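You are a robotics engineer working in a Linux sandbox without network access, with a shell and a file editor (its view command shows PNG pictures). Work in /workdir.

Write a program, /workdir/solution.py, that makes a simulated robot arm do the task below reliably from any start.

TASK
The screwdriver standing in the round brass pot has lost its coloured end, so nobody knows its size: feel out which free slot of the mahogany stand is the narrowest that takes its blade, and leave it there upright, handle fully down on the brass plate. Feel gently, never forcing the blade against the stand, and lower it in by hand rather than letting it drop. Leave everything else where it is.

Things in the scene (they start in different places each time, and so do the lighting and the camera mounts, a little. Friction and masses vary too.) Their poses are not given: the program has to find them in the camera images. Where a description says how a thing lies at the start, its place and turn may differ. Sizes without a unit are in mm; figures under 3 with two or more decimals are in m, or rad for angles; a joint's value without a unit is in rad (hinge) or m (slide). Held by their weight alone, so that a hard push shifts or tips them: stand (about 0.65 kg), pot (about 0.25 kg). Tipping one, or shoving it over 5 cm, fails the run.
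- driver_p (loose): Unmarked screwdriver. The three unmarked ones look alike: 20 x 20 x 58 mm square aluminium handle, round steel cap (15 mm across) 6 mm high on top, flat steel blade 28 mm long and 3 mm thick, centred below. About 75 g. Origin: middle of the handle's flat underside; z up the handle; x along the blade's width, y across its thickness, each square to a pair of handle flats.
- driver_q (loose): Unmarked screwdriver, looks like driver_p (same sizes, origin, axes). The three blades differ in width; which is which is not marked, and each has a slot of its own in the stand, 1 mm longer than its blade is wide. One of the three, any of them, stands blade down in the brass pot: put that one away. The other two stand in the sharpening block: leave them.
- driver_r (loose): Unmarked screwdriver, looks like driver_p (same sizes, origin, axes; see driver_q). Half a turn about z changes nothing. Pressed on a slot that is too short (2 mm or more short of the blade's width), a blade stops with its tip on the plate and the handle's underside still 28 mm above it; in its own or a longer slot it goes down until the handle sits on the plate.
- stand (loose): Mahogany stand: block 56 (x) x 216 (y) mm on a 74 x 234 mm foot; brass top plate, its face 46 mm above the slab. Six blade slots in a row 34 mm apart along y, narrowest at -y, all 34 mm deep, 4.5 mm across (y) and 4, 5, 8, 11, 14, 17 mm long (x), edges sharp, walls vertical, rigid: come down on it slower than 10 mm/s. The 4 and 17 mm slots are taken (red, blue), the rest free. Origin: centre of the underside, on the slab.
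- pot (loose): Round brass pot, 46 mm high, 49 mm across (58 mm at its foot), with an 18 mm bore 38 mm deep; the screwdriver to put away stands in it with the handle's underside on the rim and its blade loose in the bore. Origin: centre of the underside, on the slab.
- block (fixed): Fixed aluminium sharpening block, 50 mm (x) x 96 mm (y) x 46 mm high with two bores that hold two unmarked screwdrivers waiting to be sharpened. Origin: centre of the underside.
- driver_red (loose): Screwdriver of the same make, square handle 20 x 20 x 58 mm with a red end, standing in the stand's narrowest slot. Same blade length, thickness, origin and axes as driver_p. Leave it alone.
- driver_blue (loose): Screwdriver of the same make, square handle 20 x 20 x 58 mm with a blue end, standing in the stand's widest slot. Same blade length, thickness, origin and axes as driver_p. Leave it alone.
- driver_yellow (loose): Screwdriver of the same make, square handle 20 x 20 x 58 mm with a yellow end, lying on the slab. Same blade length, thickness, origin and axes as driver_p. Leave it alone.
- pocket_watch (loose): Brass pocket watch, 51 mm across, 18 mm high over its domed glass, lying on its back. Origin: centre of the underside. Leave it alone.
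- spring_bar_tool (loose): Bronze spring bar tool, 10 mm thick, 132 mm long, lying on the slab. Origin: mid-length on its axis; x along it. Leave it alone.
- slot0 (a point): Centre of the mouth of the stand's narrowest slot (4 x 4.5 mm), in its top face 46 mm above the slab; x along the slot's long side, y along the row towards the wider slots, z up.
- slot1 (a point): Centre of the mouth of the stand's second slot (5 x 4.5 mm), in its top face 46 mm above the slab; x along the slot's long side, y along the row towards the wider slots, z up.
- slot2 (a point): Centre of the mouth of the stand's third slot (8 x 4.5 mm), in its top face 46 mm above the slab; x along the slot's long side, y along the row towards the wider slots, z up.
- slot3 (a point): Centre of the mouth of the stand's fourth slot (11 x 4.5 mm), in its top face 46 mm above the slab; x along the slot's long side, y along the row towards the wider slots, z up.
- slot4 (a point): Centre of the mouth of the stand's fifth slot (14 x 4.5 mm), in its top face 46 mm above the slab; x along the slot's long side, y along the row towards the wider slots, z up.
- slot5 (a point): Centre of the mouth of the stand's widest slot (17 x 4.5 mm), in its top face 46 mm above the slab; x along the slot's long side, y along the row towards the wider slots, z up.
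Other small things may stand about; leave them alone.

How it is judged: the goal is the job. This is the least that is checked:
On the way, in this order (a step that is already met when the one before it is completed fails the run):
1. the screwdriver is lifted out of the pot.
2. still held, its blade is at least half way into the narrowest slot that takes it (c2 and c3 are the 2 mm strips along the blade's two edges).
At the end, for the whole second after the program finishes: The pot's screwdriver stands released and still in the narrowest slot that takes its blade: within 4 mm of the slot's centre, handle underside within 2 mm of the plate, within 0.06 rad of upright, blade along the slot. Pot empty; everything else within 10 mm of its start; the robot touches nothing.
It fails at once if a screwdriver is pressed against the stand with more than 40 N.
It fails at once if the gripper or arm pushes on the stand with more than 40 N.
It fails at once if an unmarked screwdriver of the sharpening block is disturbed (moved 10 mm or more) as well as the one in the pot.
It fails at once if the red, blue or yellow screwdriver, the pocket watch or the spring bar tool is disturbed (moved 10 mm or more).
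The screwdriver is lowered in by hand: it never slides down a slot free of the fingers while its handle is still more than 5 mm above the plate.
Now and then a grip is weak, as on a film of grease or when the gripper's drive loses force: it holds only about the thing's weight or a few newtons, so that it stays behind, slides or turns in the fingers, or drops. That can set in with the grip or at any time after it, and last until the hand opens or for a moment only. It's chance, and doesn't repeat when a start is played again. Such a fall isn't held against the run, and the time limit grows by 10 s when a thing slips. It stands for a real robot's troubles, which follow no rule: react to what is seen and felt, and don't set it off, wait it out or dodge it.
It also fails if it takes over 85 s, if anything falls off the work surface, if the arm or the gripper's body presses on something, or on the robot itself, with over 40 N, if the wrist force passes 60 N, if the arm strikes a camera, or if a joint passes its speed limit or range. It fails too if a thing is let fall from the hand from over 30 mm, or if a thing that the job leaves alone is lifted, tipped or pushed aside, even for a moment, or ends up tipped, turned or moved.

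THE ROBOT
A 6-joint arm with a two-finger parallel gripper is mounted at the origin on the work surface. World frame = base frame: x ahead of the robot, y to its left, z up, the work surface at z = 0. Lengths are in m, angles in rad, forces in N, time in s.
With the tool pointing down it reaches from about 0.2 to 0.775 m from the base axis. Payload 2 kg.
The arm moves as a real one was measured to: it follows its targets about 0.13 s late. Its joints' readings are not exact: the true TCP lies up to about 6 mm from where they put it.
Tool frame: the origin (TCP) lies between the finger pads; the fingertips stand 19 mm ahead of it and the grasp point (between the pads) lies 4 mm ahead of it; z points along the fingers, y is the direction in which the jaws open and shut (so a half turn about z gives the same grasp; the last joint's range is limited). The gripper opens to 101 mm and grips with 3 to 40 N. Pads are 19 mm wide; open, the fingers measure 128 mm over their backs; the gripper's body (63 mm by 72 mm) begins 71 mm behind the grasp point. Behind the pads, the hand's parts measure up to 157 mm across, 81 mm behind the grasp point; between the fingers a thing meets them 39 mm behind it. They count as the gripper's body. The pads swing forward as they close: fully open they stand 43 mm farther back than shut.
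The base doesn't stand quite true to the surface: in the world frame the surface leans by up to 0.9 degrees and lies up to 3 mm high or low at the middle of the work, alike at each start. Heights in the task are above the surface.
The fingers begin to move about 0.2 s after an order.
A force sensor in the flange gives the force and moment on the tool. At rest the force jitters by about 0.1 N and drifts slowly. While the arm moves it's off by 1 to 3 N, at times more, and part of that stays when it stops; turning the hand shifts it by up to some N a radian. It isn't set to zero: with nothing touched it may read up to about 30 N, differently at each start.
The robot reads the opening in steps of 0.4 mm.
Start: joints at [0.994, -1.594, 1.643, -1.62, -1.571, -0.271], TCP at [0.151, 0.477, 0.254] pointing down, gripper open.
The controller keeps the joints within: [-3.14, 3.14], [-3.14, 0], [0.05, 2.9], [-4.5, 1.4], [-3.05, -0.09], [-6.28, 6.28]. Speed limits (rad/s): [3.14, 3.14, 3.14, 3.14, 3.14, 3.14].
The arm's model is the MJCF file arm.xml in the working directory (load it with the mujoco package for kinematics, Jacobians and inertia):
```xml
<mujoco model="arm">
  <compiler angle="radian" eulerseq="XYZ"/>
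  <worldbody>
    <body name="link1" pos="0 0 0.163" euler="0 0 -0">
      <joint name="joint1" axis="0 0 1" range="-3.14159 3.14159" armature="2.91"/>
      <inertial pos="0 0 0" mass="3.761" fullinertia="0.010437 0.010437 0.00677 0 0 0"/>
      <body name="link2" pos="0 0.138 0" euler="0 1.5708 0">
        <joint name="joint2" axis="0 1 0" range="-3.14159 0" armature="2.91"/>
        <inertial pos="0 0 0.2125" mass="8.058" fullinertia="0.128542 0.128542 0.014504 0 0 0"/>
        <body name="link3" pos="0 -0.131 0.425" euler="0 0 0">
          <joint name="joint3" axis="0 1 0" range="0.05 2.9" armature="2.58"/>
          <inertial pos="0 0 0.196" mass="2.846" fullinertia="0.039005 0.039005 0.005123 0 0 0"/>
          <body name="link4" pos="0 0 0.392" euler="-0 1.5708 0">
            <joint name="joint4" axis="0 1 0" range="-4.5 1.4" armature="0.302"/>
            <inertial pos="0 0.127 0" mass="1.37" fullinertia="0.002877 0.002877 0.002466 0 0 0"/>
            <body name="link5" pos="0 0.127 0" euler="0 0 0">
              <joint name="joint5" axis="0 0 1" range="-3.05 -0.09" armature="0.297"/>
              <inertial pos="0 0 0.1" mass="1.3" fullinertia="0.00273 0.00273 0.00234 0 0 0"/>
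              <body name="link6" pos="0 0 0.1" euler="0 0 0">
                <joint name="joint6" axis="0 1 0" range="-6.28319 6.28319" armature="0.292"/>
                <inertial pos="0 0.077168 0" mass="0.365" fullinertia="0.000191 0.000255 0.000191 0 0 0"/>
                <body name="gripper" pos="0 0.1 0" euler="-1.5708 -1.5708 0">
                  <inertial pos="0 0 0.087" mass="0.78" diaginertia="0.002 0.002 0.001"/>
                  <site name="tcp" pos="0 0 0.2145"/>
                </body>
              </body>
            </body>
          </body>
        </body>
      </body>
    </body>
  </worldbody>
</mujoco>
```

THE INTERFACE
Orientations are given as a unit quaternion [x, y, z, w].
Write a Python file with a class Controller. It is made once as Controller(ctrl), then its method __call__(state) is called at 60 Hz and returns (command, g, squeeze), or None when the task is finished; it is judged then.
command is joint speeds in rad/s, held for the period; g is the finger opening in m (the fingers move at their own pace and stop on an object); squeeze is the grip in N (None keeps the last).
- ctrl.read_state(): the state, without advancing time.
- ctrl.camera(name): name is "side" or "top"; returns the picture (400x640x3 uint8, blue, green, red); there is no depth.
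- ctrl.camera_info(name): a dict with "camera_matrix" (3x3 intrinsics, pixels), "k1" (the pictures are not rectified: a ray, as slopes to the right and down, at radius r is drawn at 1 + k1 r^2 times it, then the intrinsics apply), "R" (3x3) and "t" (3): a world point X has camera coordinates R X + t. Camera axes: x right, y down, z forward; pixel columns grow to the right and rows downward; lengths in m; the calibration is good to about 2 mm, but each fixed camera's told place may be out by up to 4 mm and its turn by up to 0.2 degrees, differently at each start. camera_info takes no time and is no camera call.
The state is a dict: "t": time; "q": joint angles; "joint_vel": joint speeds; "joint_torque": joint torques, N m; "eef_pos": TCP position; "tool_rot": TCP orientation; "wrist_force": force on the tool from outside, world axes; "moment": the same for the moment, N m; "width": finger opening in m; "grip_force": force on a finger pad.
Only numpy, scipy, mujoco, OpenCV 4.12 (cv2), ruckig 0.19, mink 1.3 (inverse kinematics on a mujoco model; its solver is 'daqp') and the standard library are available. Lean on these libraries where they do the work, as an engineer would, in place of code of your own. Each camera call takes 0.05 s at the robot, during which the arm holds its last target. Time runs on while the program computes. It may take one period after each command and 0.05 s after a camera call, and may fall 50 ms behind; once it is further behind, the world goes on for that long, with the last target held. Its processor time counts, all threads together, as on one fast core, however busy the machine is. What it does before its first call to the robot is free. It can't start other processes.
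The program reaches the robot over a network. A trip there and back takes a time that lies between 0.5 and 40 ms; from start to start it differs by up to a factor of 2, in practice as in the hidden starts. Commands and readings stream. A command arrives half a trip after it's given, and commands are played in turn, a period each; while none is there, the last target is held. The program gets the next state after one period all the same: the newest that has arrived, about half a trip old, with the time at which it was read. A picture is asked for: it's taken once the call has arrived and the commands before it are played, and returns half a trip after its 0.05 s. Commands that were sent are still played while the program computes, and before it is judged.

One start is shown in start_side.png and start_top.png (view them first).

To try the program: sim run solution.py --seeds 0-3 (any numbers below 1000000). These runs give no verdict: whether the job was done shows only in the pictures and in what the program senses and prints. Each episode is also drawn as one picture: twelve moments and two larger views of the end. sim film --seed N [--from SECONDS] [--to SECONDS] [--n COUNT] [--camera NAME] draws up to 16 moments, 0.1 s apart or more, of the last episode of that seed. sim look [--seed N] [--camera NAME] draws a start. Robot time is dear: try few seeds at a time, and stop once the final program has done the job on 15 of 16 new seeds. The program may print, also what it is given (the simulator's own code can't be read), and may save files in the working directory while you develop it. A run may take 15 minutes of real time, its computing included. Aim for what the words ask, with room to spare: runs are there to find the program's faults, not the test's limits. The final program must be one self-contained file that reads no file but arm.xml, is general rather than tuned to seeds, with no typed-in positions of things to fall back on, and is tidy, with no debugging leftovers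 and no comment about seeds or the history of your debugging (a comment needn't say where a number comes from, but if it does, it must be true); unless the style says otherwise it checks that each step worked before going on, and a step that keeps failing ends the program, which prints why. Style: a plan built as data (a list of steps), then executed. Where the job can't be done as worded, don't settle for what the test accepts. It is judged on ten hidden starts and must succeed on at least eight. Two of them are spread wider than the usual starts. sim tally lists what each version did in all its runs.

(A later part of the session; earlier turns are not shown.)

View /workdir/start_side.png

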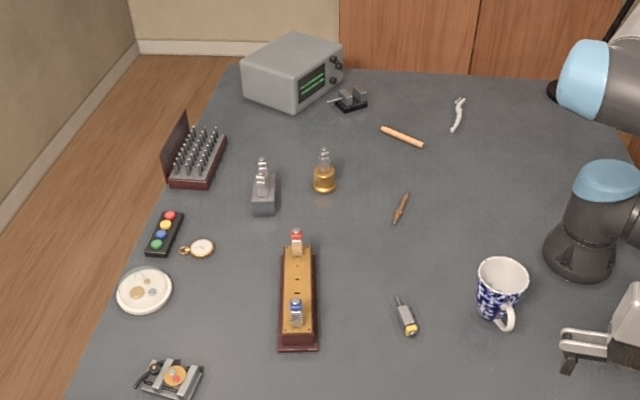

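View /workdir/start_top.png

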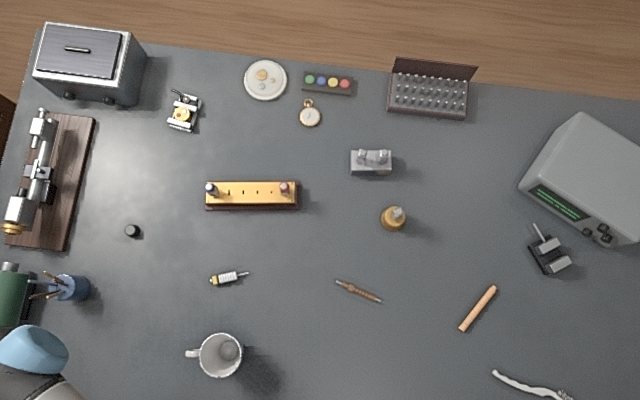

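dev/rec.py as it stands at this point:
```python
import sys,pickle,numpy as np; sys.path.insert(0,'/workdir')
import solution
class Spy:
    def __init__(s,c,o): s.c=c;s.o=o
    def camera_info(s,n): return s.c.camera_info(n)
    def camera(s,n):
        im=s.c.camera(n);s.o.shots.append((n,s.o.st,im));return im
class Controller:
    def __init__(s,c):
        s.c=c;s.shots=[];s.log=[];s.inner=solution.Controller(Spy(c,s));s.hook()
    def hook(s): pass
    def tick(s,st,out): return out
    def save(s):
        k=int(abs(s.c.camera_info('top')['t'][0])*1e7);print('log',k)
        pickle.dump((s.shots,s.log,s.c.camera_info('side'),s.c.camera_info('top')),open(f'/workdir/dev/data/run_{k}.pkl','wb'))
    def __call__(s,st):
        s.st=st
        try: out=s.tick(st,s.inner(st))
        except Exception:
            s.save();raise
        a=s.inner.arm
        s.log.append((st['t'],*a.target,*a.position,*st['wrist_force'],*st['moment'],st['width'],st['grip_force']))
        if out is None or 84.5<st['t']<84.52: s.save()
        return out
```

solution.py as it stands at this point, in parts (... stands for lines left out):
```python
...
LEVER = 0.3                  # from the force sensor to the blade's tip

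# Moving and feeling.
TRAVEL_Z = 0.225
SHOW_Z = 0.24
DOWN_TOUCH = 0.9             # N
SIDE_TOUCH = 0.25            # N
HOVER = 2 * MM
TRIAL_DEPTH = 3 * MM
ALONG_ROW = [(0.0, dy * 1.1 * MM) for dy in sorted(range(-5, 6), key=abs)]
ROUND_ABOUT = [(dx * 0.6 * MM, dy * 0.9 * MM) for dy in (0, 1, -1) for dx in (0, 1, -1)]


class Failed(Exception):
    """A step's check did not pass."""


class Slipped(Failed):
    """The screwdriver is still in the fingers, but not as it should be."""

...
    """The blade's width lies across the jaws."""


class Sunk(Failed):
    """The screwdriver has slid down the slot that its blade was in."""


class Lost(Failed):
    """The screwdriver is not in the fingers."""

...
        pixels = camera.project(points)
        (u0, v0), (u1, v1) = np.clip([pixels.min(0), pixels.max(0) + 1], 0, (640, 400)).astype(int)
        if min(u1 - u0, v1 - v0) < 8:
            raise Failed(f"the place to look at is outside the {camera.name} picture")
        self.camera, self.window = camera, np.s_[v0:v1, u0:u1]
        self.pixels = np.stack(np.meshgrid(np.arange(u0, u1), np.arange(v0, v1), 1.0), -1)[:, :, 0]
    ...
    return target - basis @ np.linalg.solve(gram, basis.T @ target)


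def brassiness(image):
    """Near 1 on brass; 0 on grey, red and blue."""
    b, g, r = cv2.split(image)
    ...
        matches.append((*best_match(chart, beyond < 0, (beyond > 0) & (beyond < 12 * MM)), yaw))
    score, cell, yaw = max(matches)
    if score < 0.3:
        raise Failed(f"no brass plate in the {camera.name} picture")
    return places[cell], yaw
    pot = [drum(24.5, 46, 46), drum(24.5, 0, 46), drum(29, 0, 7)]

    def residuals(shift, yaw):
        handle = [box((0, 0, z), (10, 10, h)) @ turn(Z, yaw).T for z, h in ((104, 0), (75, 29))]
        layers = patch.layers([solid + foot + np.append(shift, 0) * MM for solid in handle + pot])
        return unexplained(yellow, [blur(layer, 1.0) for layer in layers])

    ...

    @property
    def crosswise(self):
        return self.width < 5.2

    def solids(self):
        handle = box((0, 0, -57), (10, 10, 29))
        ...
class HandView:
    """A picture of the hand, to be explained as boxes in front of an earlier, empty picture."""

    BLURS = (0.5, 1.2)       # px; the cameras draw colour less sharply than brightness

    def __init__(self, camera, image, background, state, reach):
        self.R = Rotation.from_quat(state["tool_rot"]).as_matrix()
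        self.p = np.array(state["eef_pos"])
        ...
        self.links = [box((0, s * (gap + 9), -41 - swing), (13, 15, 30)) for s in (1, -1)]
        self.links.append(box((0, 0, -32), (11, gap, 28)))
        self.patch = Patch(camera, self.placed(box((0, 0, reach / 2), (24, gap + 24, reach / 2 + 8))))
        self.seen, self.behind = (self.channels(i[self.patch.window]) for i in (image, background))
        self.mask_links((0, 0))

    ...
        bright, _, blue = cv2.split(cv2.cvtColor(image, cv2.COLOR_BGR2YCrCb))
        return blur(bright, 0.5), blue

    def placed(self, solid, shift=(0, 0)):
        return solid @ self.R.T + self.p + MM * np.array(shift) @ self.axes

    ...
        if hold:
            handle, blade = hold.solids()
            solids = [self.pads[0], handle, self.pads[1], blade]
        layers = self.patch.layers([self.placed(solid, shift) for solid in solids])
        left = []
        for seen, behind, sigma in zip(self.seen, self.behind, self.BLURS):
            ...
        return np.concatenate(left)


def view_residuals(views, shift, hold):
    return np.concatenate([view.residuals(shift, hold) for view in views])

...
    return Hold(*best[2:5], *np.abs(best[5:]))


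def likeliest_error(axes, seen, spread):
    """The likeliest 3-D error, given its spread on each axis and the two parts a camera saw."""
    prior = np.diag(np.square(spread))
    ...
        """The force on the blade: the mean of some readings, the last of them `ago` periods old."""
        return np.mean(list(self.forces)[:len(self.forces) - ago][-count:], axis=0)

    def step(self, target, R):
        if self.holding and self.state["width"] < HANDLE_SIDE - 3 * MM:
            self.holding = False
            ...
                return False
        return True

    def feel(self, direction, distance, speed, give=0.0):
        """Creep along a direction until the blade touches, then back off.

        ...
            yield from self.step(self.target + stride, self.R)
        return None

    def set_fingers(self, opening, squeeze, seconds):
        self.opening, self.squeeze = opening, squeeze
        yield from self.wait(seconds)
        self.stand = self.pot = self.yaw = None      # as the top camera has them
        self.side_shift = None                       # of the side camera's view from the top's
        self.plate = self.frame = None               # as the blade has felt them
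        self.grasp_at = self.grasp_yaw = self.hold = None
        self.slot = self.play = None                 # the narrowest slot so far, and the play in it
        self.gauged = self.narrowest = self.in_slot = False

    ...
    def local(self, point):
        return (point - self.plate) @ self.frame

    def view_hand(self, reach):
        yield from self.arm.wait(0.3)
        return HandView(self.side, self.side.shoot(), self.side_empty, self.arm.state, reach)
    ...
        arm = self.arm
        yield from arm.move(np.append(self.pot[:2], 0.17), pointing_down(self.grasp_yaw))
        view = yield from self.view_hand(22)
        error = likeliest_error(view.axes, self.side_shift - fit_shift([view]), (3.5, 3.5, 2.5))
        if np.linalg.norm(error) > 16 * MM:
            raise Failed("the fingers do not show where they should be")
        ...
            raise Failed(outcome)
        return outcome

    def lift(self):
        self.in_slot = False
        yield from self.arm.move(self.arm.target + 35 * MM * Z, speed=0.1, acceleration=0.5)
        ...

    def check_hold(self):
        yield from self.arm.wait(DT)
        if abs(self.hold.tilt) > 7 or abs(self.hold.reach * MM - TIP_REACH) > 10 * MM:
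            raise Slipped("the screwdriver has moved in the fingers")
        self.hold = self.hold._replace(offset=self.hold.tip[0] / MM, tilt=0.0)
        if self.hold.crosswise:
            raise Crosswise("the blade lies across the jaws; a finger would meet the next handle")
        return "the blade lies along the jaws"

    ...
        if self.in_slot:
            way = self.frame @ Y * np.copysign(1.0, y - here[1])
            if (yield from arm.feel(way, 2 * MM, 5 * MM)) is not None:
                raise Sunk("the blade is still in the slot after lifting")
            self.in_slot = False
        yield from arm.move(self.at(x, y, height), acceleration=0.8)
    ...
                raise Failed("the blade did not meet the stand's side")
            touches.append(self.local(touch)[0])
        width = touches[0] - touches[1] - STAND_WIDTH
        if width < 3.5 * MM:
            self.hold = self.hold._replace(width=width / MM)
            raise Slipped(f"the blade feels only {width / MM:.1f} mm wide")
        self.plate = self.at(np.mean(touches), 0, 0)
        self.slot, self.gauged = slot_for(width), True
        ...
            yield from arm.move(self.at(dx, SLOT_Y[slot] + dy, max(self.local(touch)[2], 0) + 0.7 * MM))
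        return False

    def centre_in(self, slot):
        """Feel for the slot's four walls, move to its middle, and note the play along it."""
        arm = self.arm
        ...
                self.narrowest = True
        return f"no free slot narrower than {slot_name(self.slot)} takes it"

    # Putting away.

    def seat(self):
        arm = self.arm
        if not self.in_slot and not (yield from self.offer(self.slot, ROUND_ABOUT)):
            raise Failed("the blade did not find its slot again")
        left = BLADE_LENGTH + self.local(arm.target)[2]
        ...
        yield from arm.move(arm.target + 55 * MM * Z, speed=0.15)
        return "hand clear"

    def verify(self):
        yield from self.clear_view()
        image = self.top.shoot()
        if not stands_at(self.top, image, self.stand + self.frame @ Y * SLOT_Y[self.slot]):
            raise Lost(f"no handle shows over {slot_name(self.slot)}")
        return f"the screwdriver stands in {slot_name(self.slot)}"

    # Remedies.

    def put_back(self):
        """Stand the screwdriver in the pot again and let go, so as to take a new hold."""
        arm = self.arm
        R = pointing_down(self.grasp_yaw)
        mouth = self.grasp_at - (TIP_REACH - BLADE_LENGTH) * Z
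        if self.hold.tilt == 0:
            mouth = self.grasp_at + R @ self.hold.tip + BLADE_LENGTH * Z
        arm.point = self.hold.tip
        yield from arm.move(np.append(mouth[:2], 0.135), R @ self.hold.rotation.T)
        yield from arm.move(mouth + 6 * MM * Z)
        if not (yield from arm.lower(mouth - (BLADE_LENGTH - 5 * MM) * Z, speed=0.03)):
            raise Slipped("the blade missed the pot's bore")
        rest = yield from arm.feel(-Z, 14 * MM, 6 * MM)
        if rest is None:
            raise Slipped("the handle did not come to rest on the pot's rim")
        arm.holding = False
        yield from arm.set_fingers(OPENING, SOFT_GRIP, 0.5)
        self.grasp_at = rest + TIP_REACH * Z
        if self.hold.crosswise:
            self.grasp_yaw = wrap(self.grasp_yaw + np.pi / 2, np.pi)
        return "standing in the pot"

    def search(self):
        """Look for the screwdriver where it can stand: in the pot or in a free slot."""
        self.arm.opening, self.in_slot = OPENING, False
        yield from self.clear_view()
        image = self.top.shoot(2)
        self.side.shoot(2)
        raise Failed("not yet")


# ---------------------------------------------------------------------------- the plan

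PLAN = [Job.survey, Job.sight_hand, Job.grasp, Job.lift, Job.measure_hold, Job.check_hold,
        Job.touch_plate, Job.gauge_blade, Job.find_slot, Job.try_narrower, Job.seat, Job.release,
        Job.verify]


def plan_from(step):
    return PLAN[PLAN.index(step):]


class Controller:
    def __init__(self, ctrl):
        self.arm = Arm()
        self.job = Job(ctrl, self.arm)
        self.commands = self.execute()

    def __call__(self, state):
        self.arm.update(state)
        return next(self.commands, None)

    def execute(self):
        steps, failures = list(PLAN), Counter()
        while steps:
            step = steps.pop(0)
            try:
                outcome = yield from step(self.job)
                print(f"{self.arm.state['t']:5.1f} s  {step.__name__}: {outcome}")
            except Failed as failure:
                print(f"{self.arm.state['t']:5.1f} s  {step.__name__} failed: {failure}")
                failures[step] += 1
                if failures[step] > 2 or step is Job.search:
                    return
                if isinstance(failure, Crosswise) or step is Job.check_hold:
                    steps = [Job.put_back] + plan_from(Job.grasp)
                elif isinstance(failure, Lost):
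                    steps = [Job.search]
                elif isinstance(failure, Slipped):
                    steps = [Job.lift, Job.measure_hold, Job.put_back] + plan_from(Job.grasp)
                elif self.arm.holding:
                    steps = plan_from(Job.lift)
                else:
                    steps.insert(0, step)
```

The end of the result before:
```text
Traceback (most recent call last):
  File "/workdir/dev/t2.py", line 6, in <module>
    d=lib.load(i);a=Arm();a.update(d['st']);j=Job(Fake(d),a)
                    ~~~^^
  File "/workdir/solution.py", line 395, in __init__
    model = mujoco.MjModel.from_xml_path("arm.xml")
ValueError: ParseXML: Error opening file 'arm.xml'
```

```bash
cd /workdir/dev; cp ../arm.xml .; OMP_NUM_THREADS=1 python t2.py
```

```text
(104, 46) 1 y 10 [  0.   4.  -0.  10.   1.  -0.  11. -15.  -2.  -1.] 6.8 [71. 84.]
(104, 85, 65, 46) 1 y 10 [ 0.  4.  1.  5. -1.  2.  9. -2. -2.  0.] 3.3 [68. 86.]
(104, 85, 65, 46) 1 y 9 [  2.   5.   5.  11.   2.   3.  11. -13.  -2.  -1.] 6.6 [74. 86.]
(104, 85, 65, 46) 0.6 b 10 [  5.  -3. -13.   2.  -5.  -3.  -2.  -1.  15.  -8.] 7.1 [59. 81.]
(104, 85, 65, 46) 0.6 b 9 [  2.  -2. -14.  -0.  -4.   1.  -5.   4.   9.  -7.] 6.0 [58. 82.]
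(104, 85, 65, 46) 0.8 yb 9.3 [  1.  -2. -10.   2.   2.   1.   1.   2.   7.  -2.] 4.3 [62. 83.]
(104, 75, 46) 0.8 yb 9.3 [  1.  -2. -10.   3.   3.  -2.   2.   0.   6.  -3.] 4.3 [59. 83.]
(104, 46) 0.6 b 9.3 [  1.  -1. -13.   1.  -4.  -4.  -2.  -7.   6.  -8.] 5.1 [56. 82.]
data/run_363382.pkl [15.51 50.98]
data/run_558932.pkl []
data/run_105807.pkl [14.73 49.1 ]
data/run_327375.pkl [15.9  54.42]
data/run_259477.pkl [42.59 64.63]
data/run_678550.pkl [39.03]
data/run_838528.pkl [36.2]
data/run_558061.pkl [37.25]
data/run_886207.pkl [ 5.83  9.57 13.3 ]
data/run_443210.pkl [35.53]
```

```bash
cd /workdir; python - <<'E'
s=open('solution.py').read()
def rep(a,b):
    global s
    assert s.count(a)==1,(s.count(a),a)
    s=s.replace(a,b)
def between(a,b,new):
    global s
    i=s.index(a);j=s.index(b,i) if b else len(s)
    s=s[:i]+new+s[j:]

rep('''        handle = [box((0, 0, z), (10, 10, h)) @ turn(Z, yaw).T for z, h in ((104, 0), (75, 29))]
''','''        # The handle is taken in tiers, because its lower part mirrors the brass.
        handle = [box((0, 0, 104 - h), (10, 10, h)) @ turn(Z, yaw).T for h in (0, 10, 20, 29)]
''')
rep('''        return self.width < 5.2
''','''        return self.width < min(6.2, self.thickness - 0.8)
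''')
between('class Sunk','class Lost','')
rep('''TRAVEL_Z = 0.225''','''TIME_LIMIT = 85.0
TRAVEL_Z = 0.225''')
rep('''DOWN_TOUCH = 0.9             # N
SIDE_TOUCH = 0.25            # N
''','''DOWN_TOUCH, SIDE_TOUCH = 0.9, 0.25      # N
''')
rep('''ROUND_ABOUT = [(dx * 0.6 * MM, dy * 0.9 * MM) for dy in (0, 1, -1) for dx in (0, 1, -1)]
''','''ROUND_ABOUT = np.array([(dx, dy) for dy in (0, 1, -1) for dx in (0, 1, -1)], float)
''')
rep('''def likeliest_error(''','''def find_fallen(views):
    """The handle's middle and the direction to the cap of a screwdriver that has fallen over.

    Each view is a camera, its picture, its earlier picture and its offset from the top camera;
    the top camera's view comes first.
    """
    top, image, before, _ = views[0]
    places = bench(HANDLE_SIDE)
    paler = top.sample(blur(image[..., 0] - before[..., 0], 1.0), places)
    radius = np.linalg.norm(lattice(*[np.arange(-20, 21) * 3.0] * 2), axis=-1)
    score, cell = best_match(np.clip(paler, 0, 60), radius < 18, radius > 50)
    if score < 10:
        raise Failed("the screwdriver is nowhere to be seen")
    spot = places[cell]
    patches = [Patch(view[0], spot + view[3] + box((0, 0, 15), (85, 85, 35))) for view in views]
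    pictures = [[brightness_and_blue(picture[patch.window]) for picture in view[1:3]]
                for view, patch in zip(views, patches)]
    solids = [box((0, 0, 0), (29, 10, 10)), box((-43, 0, 0), (14, 3, 3)), box((32, 0, 0), (3, 7, 7))]

    def pose(x):
        return spot + MM * np.array(x[:3]), turn(Z, np.radians(x[3])) @ turn(-Y, np.radians(x[4]))

    def residuals(x):
        centre, R = pose(x)
        return np.concatenate([
            foreground_residuals(patch, [solid @ R.T + centre + view[3] for solid in solids], *pair)
            for view, patch, pair in zip(views, patches, pictures)])

    sight = (top.eye - spot) / (top.eye - spot)[2]
    guesses = [[*(sight * rise - 10 * Z), heading, 0]
               for rise in (0, PLATE_Z / MM) for heading in range(0, 180, 20)]
    guess = min(guesses, key=lambda x: (residuals(x) ** 2).sum())
    fits = [minimise(residuals, np.add(guess, (0, 0, 0, flip, 0))) for flip in (0, 180)]
    centre, R = pose(min(fits, key=lambda x: (residuals(x) ** 2).sum()))
    return centre, R @ X


def likeliest_error(''')
rep('''def brassiness(image):''','''def brightness_and_blue(image):
    bright, _, blue = cv2.split(cv2.cvtColor(image, cv2.COLOR_BGR2YCrCb))
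    return blur(bright, 0.5), blue


def foreground_residuals(patch, solids, channels, background, weight=1.0):
    """How ill a picture is explained as plain-coloured solids in front of an earlier picture."""
    layers, left = patch.layers(solids), []
    for seen, behind, sigma in zip(channels, background, (0.5, 1.2)):    # colour is less sharp
        *parts, clear = [blur(layer, sigma) for layer in layers]
        left.append(unexplained(seen, parts + [clear * behind], weight))
    return np.concatenate(left)


def brassiness(image):''')
rep('''    BLURS = (0.5, 1.2)       # px; the cameras draw colour less sharply than brightness

''','')
between('        self.seen, self.behind =','    def placed','''        self.pictures = [brightness_and_blue(i[self.patch.window]) for i in (image, background)]
        self.mask_links((0, 0))

''')
between('        layers = self.patch.layers([self.placed(solid, shift) for solid in solids])','def view_residuals','''        placed = [self.placed(solid, shift) for solid in solids]
        return foreground_residuals(self.patch, placed, *self.pictures, self.weight)


''')
between('    def step(self, target, R):','    def wait(','''    def aim(self, tcp, R):
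        self.task.set_target(mink.SE3.from_rotation_and_translation(mink.SO3.from_matrix(R), tcp))

    def advance(self, joints):
        speeds = mink.solve_ik(joints, [self.task], DT, "daqp", 1e-9, limits=self.limits)
        joints.integrate_inplace(speeds, DT)
        return speeds

    def can_reach(self, tcp, R):
        """Whether the pose can be taken with the elbow neither stretched nor folded."""
        joints = mink.Configuration(self.joints.model, self.joints.q)
        self.aim(tcp, R)
        for _ in range(120):
            self.advance(joints)
        return np.linalg.norm(self.task.compute_error(joints)) < MM and 0.4 < joints.q[2] < 2.6

    def step(self, target, R):
        if self.holding and self.state["width"] < HANDLE_SIDE - 3 * MM:
            self.holding = False
            raise Lost("the screwdriver has left the fingers")
        self.tcp, self.R = target - R @ self.point, R
        self.aim(self.tcp, R)
        yield self.advance(self.joints), self.opening, self.squeeze

''')
between('    def feel(self','    def set_fingers','''    def creep(self, direction, distance, speed, give):
        """Move until the force rises and back off; return where, and how clearly, it rose."""
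        threshold = DOWN_TOUCH if direction[2] else SIDE_TOUCH
        yield from self.wait(0.2)
        first = rest = self.force(4)
        steps = int(np.ceil(distance / speed / DT))
        for count in range(steps + 12):
            if count > 24:
                rest = self.force(12, ago=12)
            if (rest - self.force(2)) @ direction > threshold:
                touch = self.position
                yield from self.step(touch - 0.5 * MM * direction, self.R)
                yield from self.wait(0.12)
                peak = max((rest - self.force(2, ago)) @ direction for ago in range(8))
                return touch, peak / threshold
            stride = (count < steps) * distance / steps * direction
            stride += give * DT * (self.force(3) - first) * (1, 1, 0)
            yield from self.step(self.target + stride, self.R)
        return None, 0.0

    def feel(self, direction, distance, speed, give=0.0):
        """Creep along a direction until the blade touches; return where, or None.

        A faint touch may be the sensor's noise, and counts only if it comes again in the same
        place. Meanwhile the hand gives way to sideways forces at `give` m/s per N.
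        """
        end, faint = self.target @ direction + distance, None
        while True:
            left = max(end - self.target @ direction, 0.1 * MM)
            touch, clarity = yield from self.creep(direction, left, speed, give)
            if touch is None or clarity > 2.0:
                return touch
            if faint is not None and np.linalg.norm(touch - faint) < 1.2 * MM:
                return touch
            faint = touch

''')
rep('''        self.grasp_at = self.grasp_yaw = self.hold = None
''','''        self.aim = np.zeros(3)                       # from the top camera's frame to the arm's
        self.mouth = self.grasp_yaw = None           # of the pot, and of the handle in it
        self.grasp_pose = self.hold = None           # the hand's at the pot; see Hold
        self.found = self.fallen = None              # where the search found the screwdriver
''')
between('        error = likeliest_error(view.axes, self.side_shift - fit_shift([view])','    def lift(self)','''        self.aim = likeliest_error(view.axes, self.side_shift - fit_shift([view]), (4.5, 4.5, 1.5))
        if np.linalg.norm(self.aim) > 18 * MM:
            raise Failed("the fingers do not show where they should be")
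        self.mouth = self.pot + self.aim
        return f"aim corrected by {(self.aim / MM).round(1)} mm"

    def close_on_handle(self):
        """Grip the handle firmly, closing afresh if the grip is weak."""
        arm = self.arm
        for _ in range(3):
            if arm.opening > 0:
                yield from arm.set_fingers(0.0, SOFT_GRIP, 0.55)
            yield from arm.set_fingers(0.0, FIRM_GRIP, 0.3)
            width, grip = arm.state["width"], arm.state["grip_force"]
            outcome = f"the fingers closed to {width / MM:.1f} mm with {grip:.0f} N"
            if width > HANDLE_SIDE - 2 * MM and grip > 0.7 * FIRM_GRIP:
                arm.holding = True
                return outcome
            print(f"         {outcome}; letting go")
            yield from arm.set_fingers(OPENING - 8 * MM, SOFT_GRIP, 0.45)
            if width < HANDLE_SIDE - 2 * MM:
                break
        raise Lost(outcome)

    def reach_handle(self):
        arm = self.arm
        arm.point, arm.opening = TIP_REACH * Z, OPENING
        tip = self.mouth - BLADE_LENGTH * Z
        yield from arm.rise(tip[2] + TIP_REACH + 50 * MM)
        yield from arm.move(tip + 52 * MM * Z, pointing_down(self.grasp_yaw))
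        if not (yield from arm.lower(tip, speed=0.08)):
            raise Lost("the fingers came down on something")
        return "the fingers are round the handle"

    def square_up(self):
        """Turn the hand until the pads lie flat on the handle.

        The opening tells how far askew the handle is, but not which way: that takes a trial.
        """
        arm, sense, last = self.arm, -np.copysign(1.0, self.grasp_yaw), np.inf
        for _ in range(5):
            yield from arm.set_fingers(0.0, SOFT_GRIP, 0.55)
            width = arm.state["width"]
            if width < HANDLE_SIDE + 0.3 * MM:
                return f"opening {width / MM:.1f} mm"
            skew = np.arcsin(min((width + 0.7 * MM) / HANDLE_SIDE / np.sqrt(2), 1)) - np.pi / 4
            if skew > 0.7 * last:
                sense = -sense
            self.grasp_yaw, last = self.grasp_yaw + sense * skew, skew
            print(f"         opening {width / MM:.1f} mm; turning {np.degrees(sense * skew):.0f} degrees")
            yield from arm.set_fingers(OPENING - 4 * MM, SOFT_GRIP, 0.35)
            yield from arm.move(arm.target, pointing_down(self.grasp_yaw))
        raise Lost("the handle will not come square in the fingers")

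    def grasp(self):
        outcome = yield from self.close_on_handle()
        self.grasp_pose = self.arm.tcp, self.arm.R
        return outcome

''')
rep('''        if abs(self.hold.tilt) > 7 or abs(self.hold.reach * MM - TIP_REACH) > 10 * MM:
            raise Slipped("the screwdriver has moved in the fingers")
        self.hold = self.hold._replace(offset=self.hold.tip[0] / MM, tilt=0.0)
        if self.hold.crosswise:
            raise Crosswise(''','''        grasp_pose, self.grasp_pose = self.grasp_pose, None
        if abs(self.hold.tilt) > 7 or abs(self.hold.reach * MM - TIP_REACH) > 10 * MM:
            raise BadHold("the screwdriver has moved in the fingers")
        self.hold = self.hold._replace(offset=self.hold.tip[0] / MM, tilt=0.0)
        if grasp_pose:
            tcp, R = grasp_pose
            self.mouth[:2] = (tcp + R @ self.hold.tip)[:2]
        if self.hold.crosswise:
            raise BadHold(''')
between('class Slipped','class Lost','''class BadHold(Failed):
    """The screwdriver sits in the fingers in a way that is known and will not do."""


class Slipped(Failed):
    """The screwdriver is still in the fingers, but seems to have moved in them."""


''')
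rep("raise Sunk(","raise Failed(")
rep('''        if width < 3.5 * MM:
            self.hold = self.hold._replace(width=width / MM)
            raise Slipped(f"the blade feels only {width / MM:.1f} mm wide")''','''        if width < 3.6 * MM:
            self.hold = self.hold._replace(width=width / MM, thickness=7.0)
            raise BadHold(f"the blade feels only {width / MM:.1f} mm wide, so it lies across the jaws")''')
between('    def centre_in(self, slot):','    # Putting away','''    def enter_slot(self):
        if not (yield from self.offer(self.slot, ALONG_ROW)):
            self.gauged = False
            raise Failed(f"the blade found no way into {slot_name(self.slot)}")
        return f"{slot_name(self.slot)} takes the blade"

    def centre_in_slot(self):
        """Feel for the slot's four walls, move to its middle, and note the play along it."""
        arm = self.arm
        for axis, reach in ((1, 3 * MM), (0, 11 * MM)):
            way, walls = self.frame[:, axis], []
            for sign in (1, -1):
                touch = yield from arm.feel(sign * way, reach, 2.5 * MM)
                if touch is None:
                    raise Slipped("no wall where the slot should end")
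                walls.append(self.local(touch)[axis])
            middle = np.mean(walls)
            yield from arm.move(arm.target + (middle - self.local(arm.target)[axis]) * way)
            self.plate += (middle - (0, SLOT_Y[self.slot])[axis]) * way
        self.play = walls[0] - walls[1]
        return f"{self.play / MM:.1f} mm of play along {slot_name(self.slot)}"

    def try_narrower(self):
        """Offer the blade to ever narrower slots until one refuses it."""
        while not self.narrowest and self.slot - 1 in FREE_SLOTS:
            slot = self.slot - 1
            should_fit = self.play > SLOT_LENGTH[self.slot] - SLOT_LENGTH[slot]
            if (yield from self.offer(slot, NEAR_SLOT if should_fit else NEAR_SLOT[:1])):
                self.slot = slot
                yield from self.centre_in_slot()
            elif should_fit:
                raise Failed(f"{slot_name(slot)} refuses the blade, though it should fit")
            else:
                self.narrowest = True
        return f"no free slot narrower than {slot_name(self.slot)} takes it"

''')
rep("self.offer(self.slot, ROUND_ABOUT)","self.offer(self.slot, NEAR_SLOT)")
rep('''ROUND_ABOUT = np.array([(dx, dy) for dy in (0, 1, -1) for dx in (0, 1, -1)], float)
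''','''NEAR_SLOT = [(dx * MM, dy * MM) for dy in (0, 0.9, -0.9) for dx in (0, 0.6, -0.6)]
NEAR_BORE = [(dx * MM, dy * MM) for dy in (0, 3.5, -3.5) for dx in (0, 3.5, -3.5)]
''')
between('    def verify(self):',None,'''    def verify(self):
        if self.arm.state["t"] > TIME_LIMIT - 5:
            yield from self.arm.wait(0.2)
            return "no time is left for a last look"
        yield from self.clear_view()
        if not stands_at(self.top, self.top.shoot(), self.slot_as_seen(self.slot)):
            raise Lost(f"no handle shows over {slot_name(self.slot)}")
        return f"the screwdriver stands in {slot_name(self.slot)}"

    # Remedies.

    def put_back(self):
        """Stand the screwdriver in the pot and let go, so as to take a new hold."""
        arm = self.arm
        if abs(self.hold.tilt) > 20:         # the hand is to lean towards the arm's base
            self.grasp_yaw = np.copysign(1.2, self.hold.tilt)
        yield from arm.rise(TRAVEL_Z)
        arm.point = self.hold.tip
        R = pointing_down(self.grasp_yaw) @ self.hold.rotation.T
        yield from arm.move(np.append(self.mouth[:2], 0.135), R)
        for offset in NEAR_BORE:
            mouth = self.mouth + (*offset, 0)
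            yield from arm.move(mouth + 7 * MM * Z)
            if (yield from arm.lower(mouth - (BLADE_LENGTH - 7 * MM) * Z, speed=0.025, limit=3.0)):
                break
        else:
            raise Failed("the blade does not find the pot's bore")
        rest = yield from arm.feel(-Z, 15 * MM, 8 * MM)
        if rest is None:
            raise Slipped("the handle did not come to rest on the pot's rim")
        arm.holding = False
        yield from arm.set_fingers(OPENING, SOFT_GRIP, 0.5)
        self.mouth[:2] = rest[:2]
        if self.hold.crosswise:
            self.grasp_yaw -= np.copysign(np.pi / 2, self.grasp_yaw)
        return "it stands in the pot"

    def search(self):
        """Look for the lost screwdriver: in the pot, in a free slot, or lying somewhere."""
        self.arm.opening, self.arm.holding, self.in_slot = OPENING, False, False
        yield from self.clear_view()
        image = self.top.shoot(2)
        pot, yaw = find_pot(self.top, image, self.stand, self.yaw)
        self.pot, self.mouth = pot, pot + self.aim
        if stands_at(self.top, image, pot):
            self.found, self.grasp_yaw = "pot", yaw
            return "it stands in the pot"
        for slot in FREE_SLOTS:
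            if stands_at(self.top, image, self.slot_as_seen(slot)):
                self.narrowest = self.narrowest and slot == self.slot
                self.found, self.slot = "slot", slot
                return f"it stands in {slot_name(slot)}"
        side_offset = MM * self.side_shift @ self.side.across(self.stand)
        self.found, self.fallen = "lying", find_fallen([
            (self.top, image, self.top_empty, np.zeros(3)),
            (self.side, self.side.shoot(2), self.side_empty, side_offset)])
        return f"it lies at {self.fallen[0].round(3)}, cap towards {self.fallen[1].round(2)}"

    def draw_from_slot(self):
        """Grip the screwdriver where it stands in a slot, and raise it nearly out."""
        arm = self.arm
        self.hold = self.hold._replace(offset=0.0, reach=TIP_REACH / MM, tilt=0.0)
        arm.point, y = self.hold.tip, SLOT_Y[self.slot]
        yield from arm.move(self.at(0, y, 80 * MM), pointing_down(wrap(self.yaw, np.pi)))
        yield from arm.move(self.at(0, y, 24 * MM))
        if not (yield from arm.lower(self.at(0, y, -BLADE_LENGTH), speed=0.05)):
            raise Lost("the fingers came down on something")
        outcome = yield from self.close_on_handle()
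        yield from arm.move(self.at(0, y, -TRIAL_DEPTH), speed=0.03)
        self.in_slot = True
        return outcome

    def room_for_hand(self, tcp, R):
        """Whether the open hand keeps clear of the stand, the handles in it and the pot."""
        parts = [lattice(np.linspace(-x, x, 5), np.linspace(-y, y, 9), z) for x, y, z in
                 ((10, 34, 14), (10, 34, 0), (14, 44, -20), (14, 44, -45), (32, 38, -67),
                  (32, 38, -110), (42, 42, -160))]
        hand = np.reshape(parts, (-1, 3)) * MM @ R.T + tcp
        points = (hand - self.stand) @ self.frame
        solids = [((0, 0, -23), (29, 109, 23)), ((0, 0, -42), (38, 118, 4)),
                  ((0, -85, 32), (16, 16, 35)), ((0, 85, 32), (16, 16, 35)),
                  ((self.pot - self.stand) @ self.frame / MM - 23 * Z, (31, 31, 25))]
        return not any((np.abs(points / MM - centre) < half).all(1).any() for centre, half in solids)

    def pick_up_fallen(self):
        """Grip the lying handle with the hand leaning towards the cap, so it can be stood up."""
        arm = self.arm
        middle, to_cap = self.fallen
        level = min((0.0, PLATE_Z), key=lambda z: abs(middle[2] - HANDLE_SIDE / 2 - z))
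        if abs(to_cap[2]) < 0.1:
            middle = np.append(middle[:2], level + HANDLE_SIDE / 2)
            to_cap = to_cap * (1, 1, 0) / np.linalg.norm(to_cap[:2])
        yaw = wrap(np.arctan2(to_cap[1], to_cap[0]) + np.pi / 2, np.pi)
        jaws = turn(Z, yaw) @ X
        up = np.cross(to_cap, jaws) * np.sign(np.cross(to_cap, jaws)[2])
        for lean, along in product(np.radians((45, 37, 30)), (6 * MM, 16 * MM, -4 * MM)):
            ahead = -np.cos(lean) * up - np.sin(lean) * to_cap
            R = np.column_stack([np.cross(jaws, ahead), jaws, ahead])
            tcp = middle + along * to_cap + 10.5 * MM * up - 4 * MM * ahead
            if self.room_for_hand(tcp, R) and arm.can_reach(tcp + self.aim, R):
                break
        else:
            raise Failed("the hand cannot get at the screwdriver where it lies")
        arm.point = np.zeros(3)
        yield from arm.move(np.append((tcp + self.aim)[:2], TRAVEL_Z), R)
        yield from arm.move(tcp + self.aim + 30 * MM * Z)
        if not (yield from arm.lower(tcp + self.aim, speed=0.03, limit=4.0)):
            raise Lost("the fingers came down on something")
        outcome = yield from self.close_on_handle()
        tip = (middle - (HANDLE_LENGTH / 2 + BLADE_LENGTH) * to_cap - tcp) @ R / MM
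        across, _, forward = -to_cap @ R
        reach = tip[2] / forward
        self.hold = Hold(tip[0] - reach * across, reach, np.degrees(np.arctan2(across, forward)), 7, 7)
        return outcome


# ---------------------------------------------------------------------------- the plan

PLAN = [
    Job.survey, Job.sight_hand, Job.reach_handle, Job.square_up, Job.grasp, Job.lift,
    Job.measure_hold, Job.check_hold,
    Job.touch_plate, Job.gauge_blade, Job.enter_slot, Job.centre_in_slot, Job.try_narrower,
    Job.seat, Job.release, Job.verify,
]


def plan_from(step):
    return PLAN[PLAN.index(step):]


NEW_HOLD = [Job.put_back] + plan_from(Job.reach_handle)
REMEDIES = {
    BadHold: NEW_HOLD,
    Slipped: [Job.lift, Job.measure_hold] + NEW_HOLD,
    Lost: [Job.search],
    Failed: plan_from(Job.lift),
}
AFTER_SEARCH = {
    "pot": plan_from(Job.reach_handle),
    "slot": [Job.draw_from_slot] + plan_from(Job.centre_in_slot),
    "lying": [Job.pick_up_fallen, Job.lift] + NEW_HOLD,
}
MAX_FAILURES = 3


class Controller:
    def __init__(self, ctrl):
        self.arm = Arm()
        self.job = Job(ctrl, self.arm)
        self.commands = self.execute()

    def __call__(self, state):
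        self.arm.update(state)
        return next(self.commands, None)

    def report(self, step, text):
        print(f"{self.arm.state['t']:5.1f} s  {step.__name__}: {text}")

    def execute(self):
        steps, failures = list(PLAN), Counter()
        while steps:
            step = steps.pop(0)
            try:
                self.report(step, (yield from step(self.job)))
                if step is Job.search:
                    steps = list(AFTER_SEARCH[self.job.found])
            except Failed as failure:
                self.report(step, f"FAILED, {failure}")
                failures[step] += 1
                if failures[step] == MAX_FAILURES:
                    print(f"Giving up: {step.__name__} has failed {MAX_FAILURES} times.")
                    return
                if type(failure) is Failed and not self.arm.holding:
                    steps.insert(0, step)
                else:
                    steps = list(REMEDIES[type(failure)])
''')
rep('''    def view_hand(self, reach):''','''    def slot_as_seen(self, slot):
        return self.stand + self.frame @ Y * SLOT_Y[slot]

    def view_hand(self, reach):''')
open('solution.py','w').write(s)
E
python - <<'E'
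import sys; sys.path.insert(0,'/workdir')
from solution import *
for t in(45,-45):
    h=Hold(0,70,t,7,7);R=pointing_down(np.copysign(1.2,t))@h.rotation.T;print(R[:,2],R@h.rotation@Z)
E
time sim run dev/rec.py --seeds 6-7; sim run dev/rec.py --seeds 4321-4323
```

```text
[ 0.65905116 -0.25622563 -0.70710678] [-1.12618794e-17  1.80641027e-17 -1.00000000e+00]
[ 0.65905116  0.25622563 -0.70710678] [-1.12618794e-17 -1.80641027e-17 -1.00000000e+00]
seed 6: ran (75.18 s, 0.88 s of it while the program computed)
  peaks (forces smoothed over 0.04 s; joint_speed as a share of its limit): {'wrist_N': 4.08, 'joint_speed': 0.57}
  printed:
      0.0 s  survey: stand at [0.602 0.207], pot at [ 0.58  -0.315]
      3.3 s  sight_hand: aim corrected by [ 6.4  6.4 -1. ] mm
      4.9 s  reach_handle: the fingers are round the handle
             opening 22.1 mm; turning 9 degrees
             opening 24.2 mm; turning -17 degrees
      8.2 s  square_up: opening 19.7 mm
      8.5 s  grasp: the fingers closed to 19.0 mm with 37 N
      9.8 s  lift: still in the fingers
     13.3 s  measure_hold: offset -5.0, reach 66.8, tilt 3.1, width 7.3, thickness 8.7
     13.7 s  check_hold: the blade lies along the jaws
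     17.3 s  touch_plate: plate corrected by [3.5 8.4 2. ] mm
     25.7 s  gauge_blade: FAILED, the blade feels only 2.9 mm wide, so it lies across the jaws
     31.6 s  put_back: it stands in the pot
     34.4 s  reach_handle: the fingers are round the handle
     35.0 s  square_up: opening 19.7 mm
     35.3 s  grasp: the fingers closed to 19.0 mm with 38 N
     36.6 s  lift: still in the fingers
     40.1 s  measure_hold: offset 0.8, reach 64.8, tilt 1.0, width 10.9, thickness 8.0
     40.5 s  check_hold: the blade lies along the jaws
     43.9 s  touch_plate: plate corrected by [-0.5  2.   2.6] mm
     51.5 s  gauge_blade: the blade feels 9.9 mm wide
     56.7 s  enter_slot: the 11 mm slot takes the blade
     60.2 s  centre_in_slot: 1.1 mm of play along the 11 mm slot
     62.9 s  try_narrower: no free slot narrower than the 11 mm slot takes it
     70.1 s  seat: handle on the plate, blade 27.5 mm deep
     71.3 s  release: hand clear
     73.7 s  verify: the screwdriver stands in the 11 mm slot
    log 558932
seed 7: ran (42.77 s, 0.53 s of it while the program computed)
  peaks (forces smoothed over 0.04 s; joint_speed as a share of its limit): {'wrist_N': 5.11, 'joint_speed': 0.56}
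  printed:
      0.0 s  survey: stand at [0.514 0.09 ], pot at [ 0.608 -0.322]
      3.3 s  sight_hand: aim corrected by [ 3.7  7.3 -1.2] mm
      4.9 s  reach_handle: the fingers are round the handle
      5.5 s  square_up: opening 19.7 mm
      5.8 s  grasp: the fingers closed to 19.0 mm with 38 N
      7.1 s  lift: still in the fingers
     10.5 s  measure_hold: offset -6.0, reach 68.4, tilt 2.1, width 9.9, thickness 3.1
     10.8 s  check_hold: the blade lies along the jaws
     14.9 s  touch_plate: plate corrected by [ 2.2  6.4 -0.7] mm
     22.2 s  gauge_blade: the blade feels 9.9 mm wide
     24.7 s  enter_slot: the 11 mm slot takes the blade
     28.4 s  centre_in_slot: 1.2 mm of play along the 11 mm slot
     31.0 s  try_narrower: no free slot narrower than the 11 mm slot takes it
     37.7 s  seat: handle on the plate, blade 27.5 mm deep
     38.9 s  release: hand clear
     41.3 s  verify: the screwdriver stands in the 11 mm slot
    log 886207
seed 6 drawn, picture: /workdir/pics/film_25_6.png
seed 7 drawn, picture: /workdir/pics/film_25_7.png
2 run
seed 4321: ran (62.63 s, 1.16 s of it while the program computed)
  peaks (forces smoothed over 0.04 s; joint_speed as a share of its limit): {'wrist_N': 5.89, 'joint_speed': 0.64}
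  printed:
      0.0 s  survey: stand at [0.491 0.088], pot at [ 0.5   -0.259]
      3.1 s  sight_hand: aim corrected by [ 2.8  5.4 -0.9] mm
      4.7 s  reach_handle: the fingers are round the handle
      5.2 s  square_up: opening 19.7 mm
      5.5 s  grasp: the fingers closed to 19.0 mm with 38 N
      6.9 s  lift: still in the fingers
     10.1 s  measure_hold: offset -2.2, reach 69.7, tilt 2.1, width 4.0, thickness 9.3
     10.5 s  check_hold: FAILED, the blade lies across the jaws; a finger would meet the next handle
     15.9 s  put_back: it stands in the pot
     18.8 s  reach_handle: the fingers are round the handle
     19.3 s  square_up: opening 19.7 mm
     19.6 s  grasp: the fingers closed to 19.0 mm with 37 N
     20.9 s  lift: still in the fingers
     24.1 s  measure_hold: offset 0.7, reach 67.6, tilt 0.5, width 10.0, thickness 4.2
     24.4 s  check_hold: the blade lies along the jaws
     28.3 s  touch_plate: plate corrected by [14.2  0.3  0.4] mm
     34.0 s  gauge_blade: FAILED, the blade did not meet the stand's side
     35.2 s  lift: still in the fingers
     37.7 s  measure_hold: offset 0.6, reach 67.3, tilt 0.5, width 9.6, thickness 4.3
     38.0 s  check_hold: the blade lies along the jaws
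     42.0 s  touch_plate: plate corrected by [ 2.7 -1.9 -0. ] mm
     47.6 s  gauge_blade: FAILED, the blade did not meet the stand's side
     48.9 s  lift: still in the fingers
     51.4 s  measure_hold: offset 0.8, reach 66.9, tilt 0.4, width 9.9, thickness 4.1
     51.7 s  check_hold: the blade lies along the jaws
     55.6 s  touch_plate: plate corrected by [-2.2 -1.5 -0. ] mm
     61.2 s  gauge_blade: FAILED, the blade did not meet the stand's side
    Giving up: gauge_blade has failed 3 times.
    log 317450
seed 4322: ran (46.07 s, 0.47 s of it while the program computed)
  peaks (forces smoothed over 0.04 s; joint_speed as a share of its limit): {'wrist_N': 5.61, 'joint_speed': 0.56}
  printed:
      0.0 s  survey: stand at [0.473 0.005], pot at [ 0.59  -0.054]
      2.8 s  sight_hand: aim corrected by [ 3.3  2.9 -0.3] mm
      4.4 s  reach_handle: the fingers are round the handle
             opening 21.1 mm; turning -5 degrees
      6.2 s  square_up: opening 19.7 mm
             the fingers closed to 20.0 mm with 2 N; letting go
      7.8 s  grasp: the fingers closed to 19.0 mm with 38 N
      9.1 s  lift: still in the fingers
     11.8 s  measure_hold: offset -5.3, reach 68.4, tilt 1.3, width 10.2, thickness 3.1
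     12.1 s  check_hold: the blade lies along the jaws
     16.5 s  touch_plate: plate corrected by [ 3.3 -0.5 -2.3] mm
     23.9 s  gauge_blade: the blade feels 9.9 mm wide
     28.1 s  enter_slot: the 11 mm slot takes the blade
     31.6 s  centre_in_slot: 1.1 mm of play along the 11 mm slot
     34.3 s  try_narrower: no free slot narrower than the 11 mm slot takes it
     40.9 s  seat: handle on the plate, blade 27.5 mm deep
     42.1 s  release: hand clear
     44.6 s  verify: the screwdriver stands in the 11 mm slot
    log 515316
seed 4323: ran (41.65 s, 0.56 s of it while the program computed)
  peaks (forces smoothed over 0.04 s; joint_speed as a share of its limit): {'wrist_N': 5.27, 'joint_speed': 0.59}
  printed:
      0.0 s  survey: stand at [0.492 0.116], pot at [ 0.493 -0.105]
      2.8 s  sight_hand: aim corrected by [ 3.8  5.1 -0.8] mm
      4.4 s  reach_handle: the fingers are round the handle
      4.9 s  square_up: opening 19.7 mm
      5.2 s  grasp: the fingers closed to 19.0 mm with 38 N
      6.6 s  lift: still in the fingers
      9.5 s  measure_hold: offset -2.3, reach 68.8, tilt 1.7, width 9.3, thickness 3.1
      9.9 s  check_hold: the blade lies along the jaws
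     14.1 s  touch_plate: plate corrected by [ 1.6  5.9 -1.4] mm
     21.3 s  gauge_blade: the blade feels 9.9 mm wide
     23.8 s  enter_slot: the 11 mm slot takes the blade
     27.3 s  centre_in_slot: 1.1 mm of play along the 11 mm slot
     30.0 s  try_narrower: no free slot narrower than the 11 mm slot takes it
     36.6 s  seat: handle on the plate, blade 27.6 mm deep
     37.8 s  release: hand clear
     40.2 s  verify: the screwdriver stands in the 11 mm slot
    log 255255
seed 4321 drawn, picture: /workdir/pics/film_28_4321.png
seed 4322 drawn, picture: /workdir/pics/film_28_4322.png
seed 4323 drawn, picture: /workdir/pics/film_28_4323.png
3 run

real	1m45.293s
user	0m0.026s
sys	0m0.003s
```

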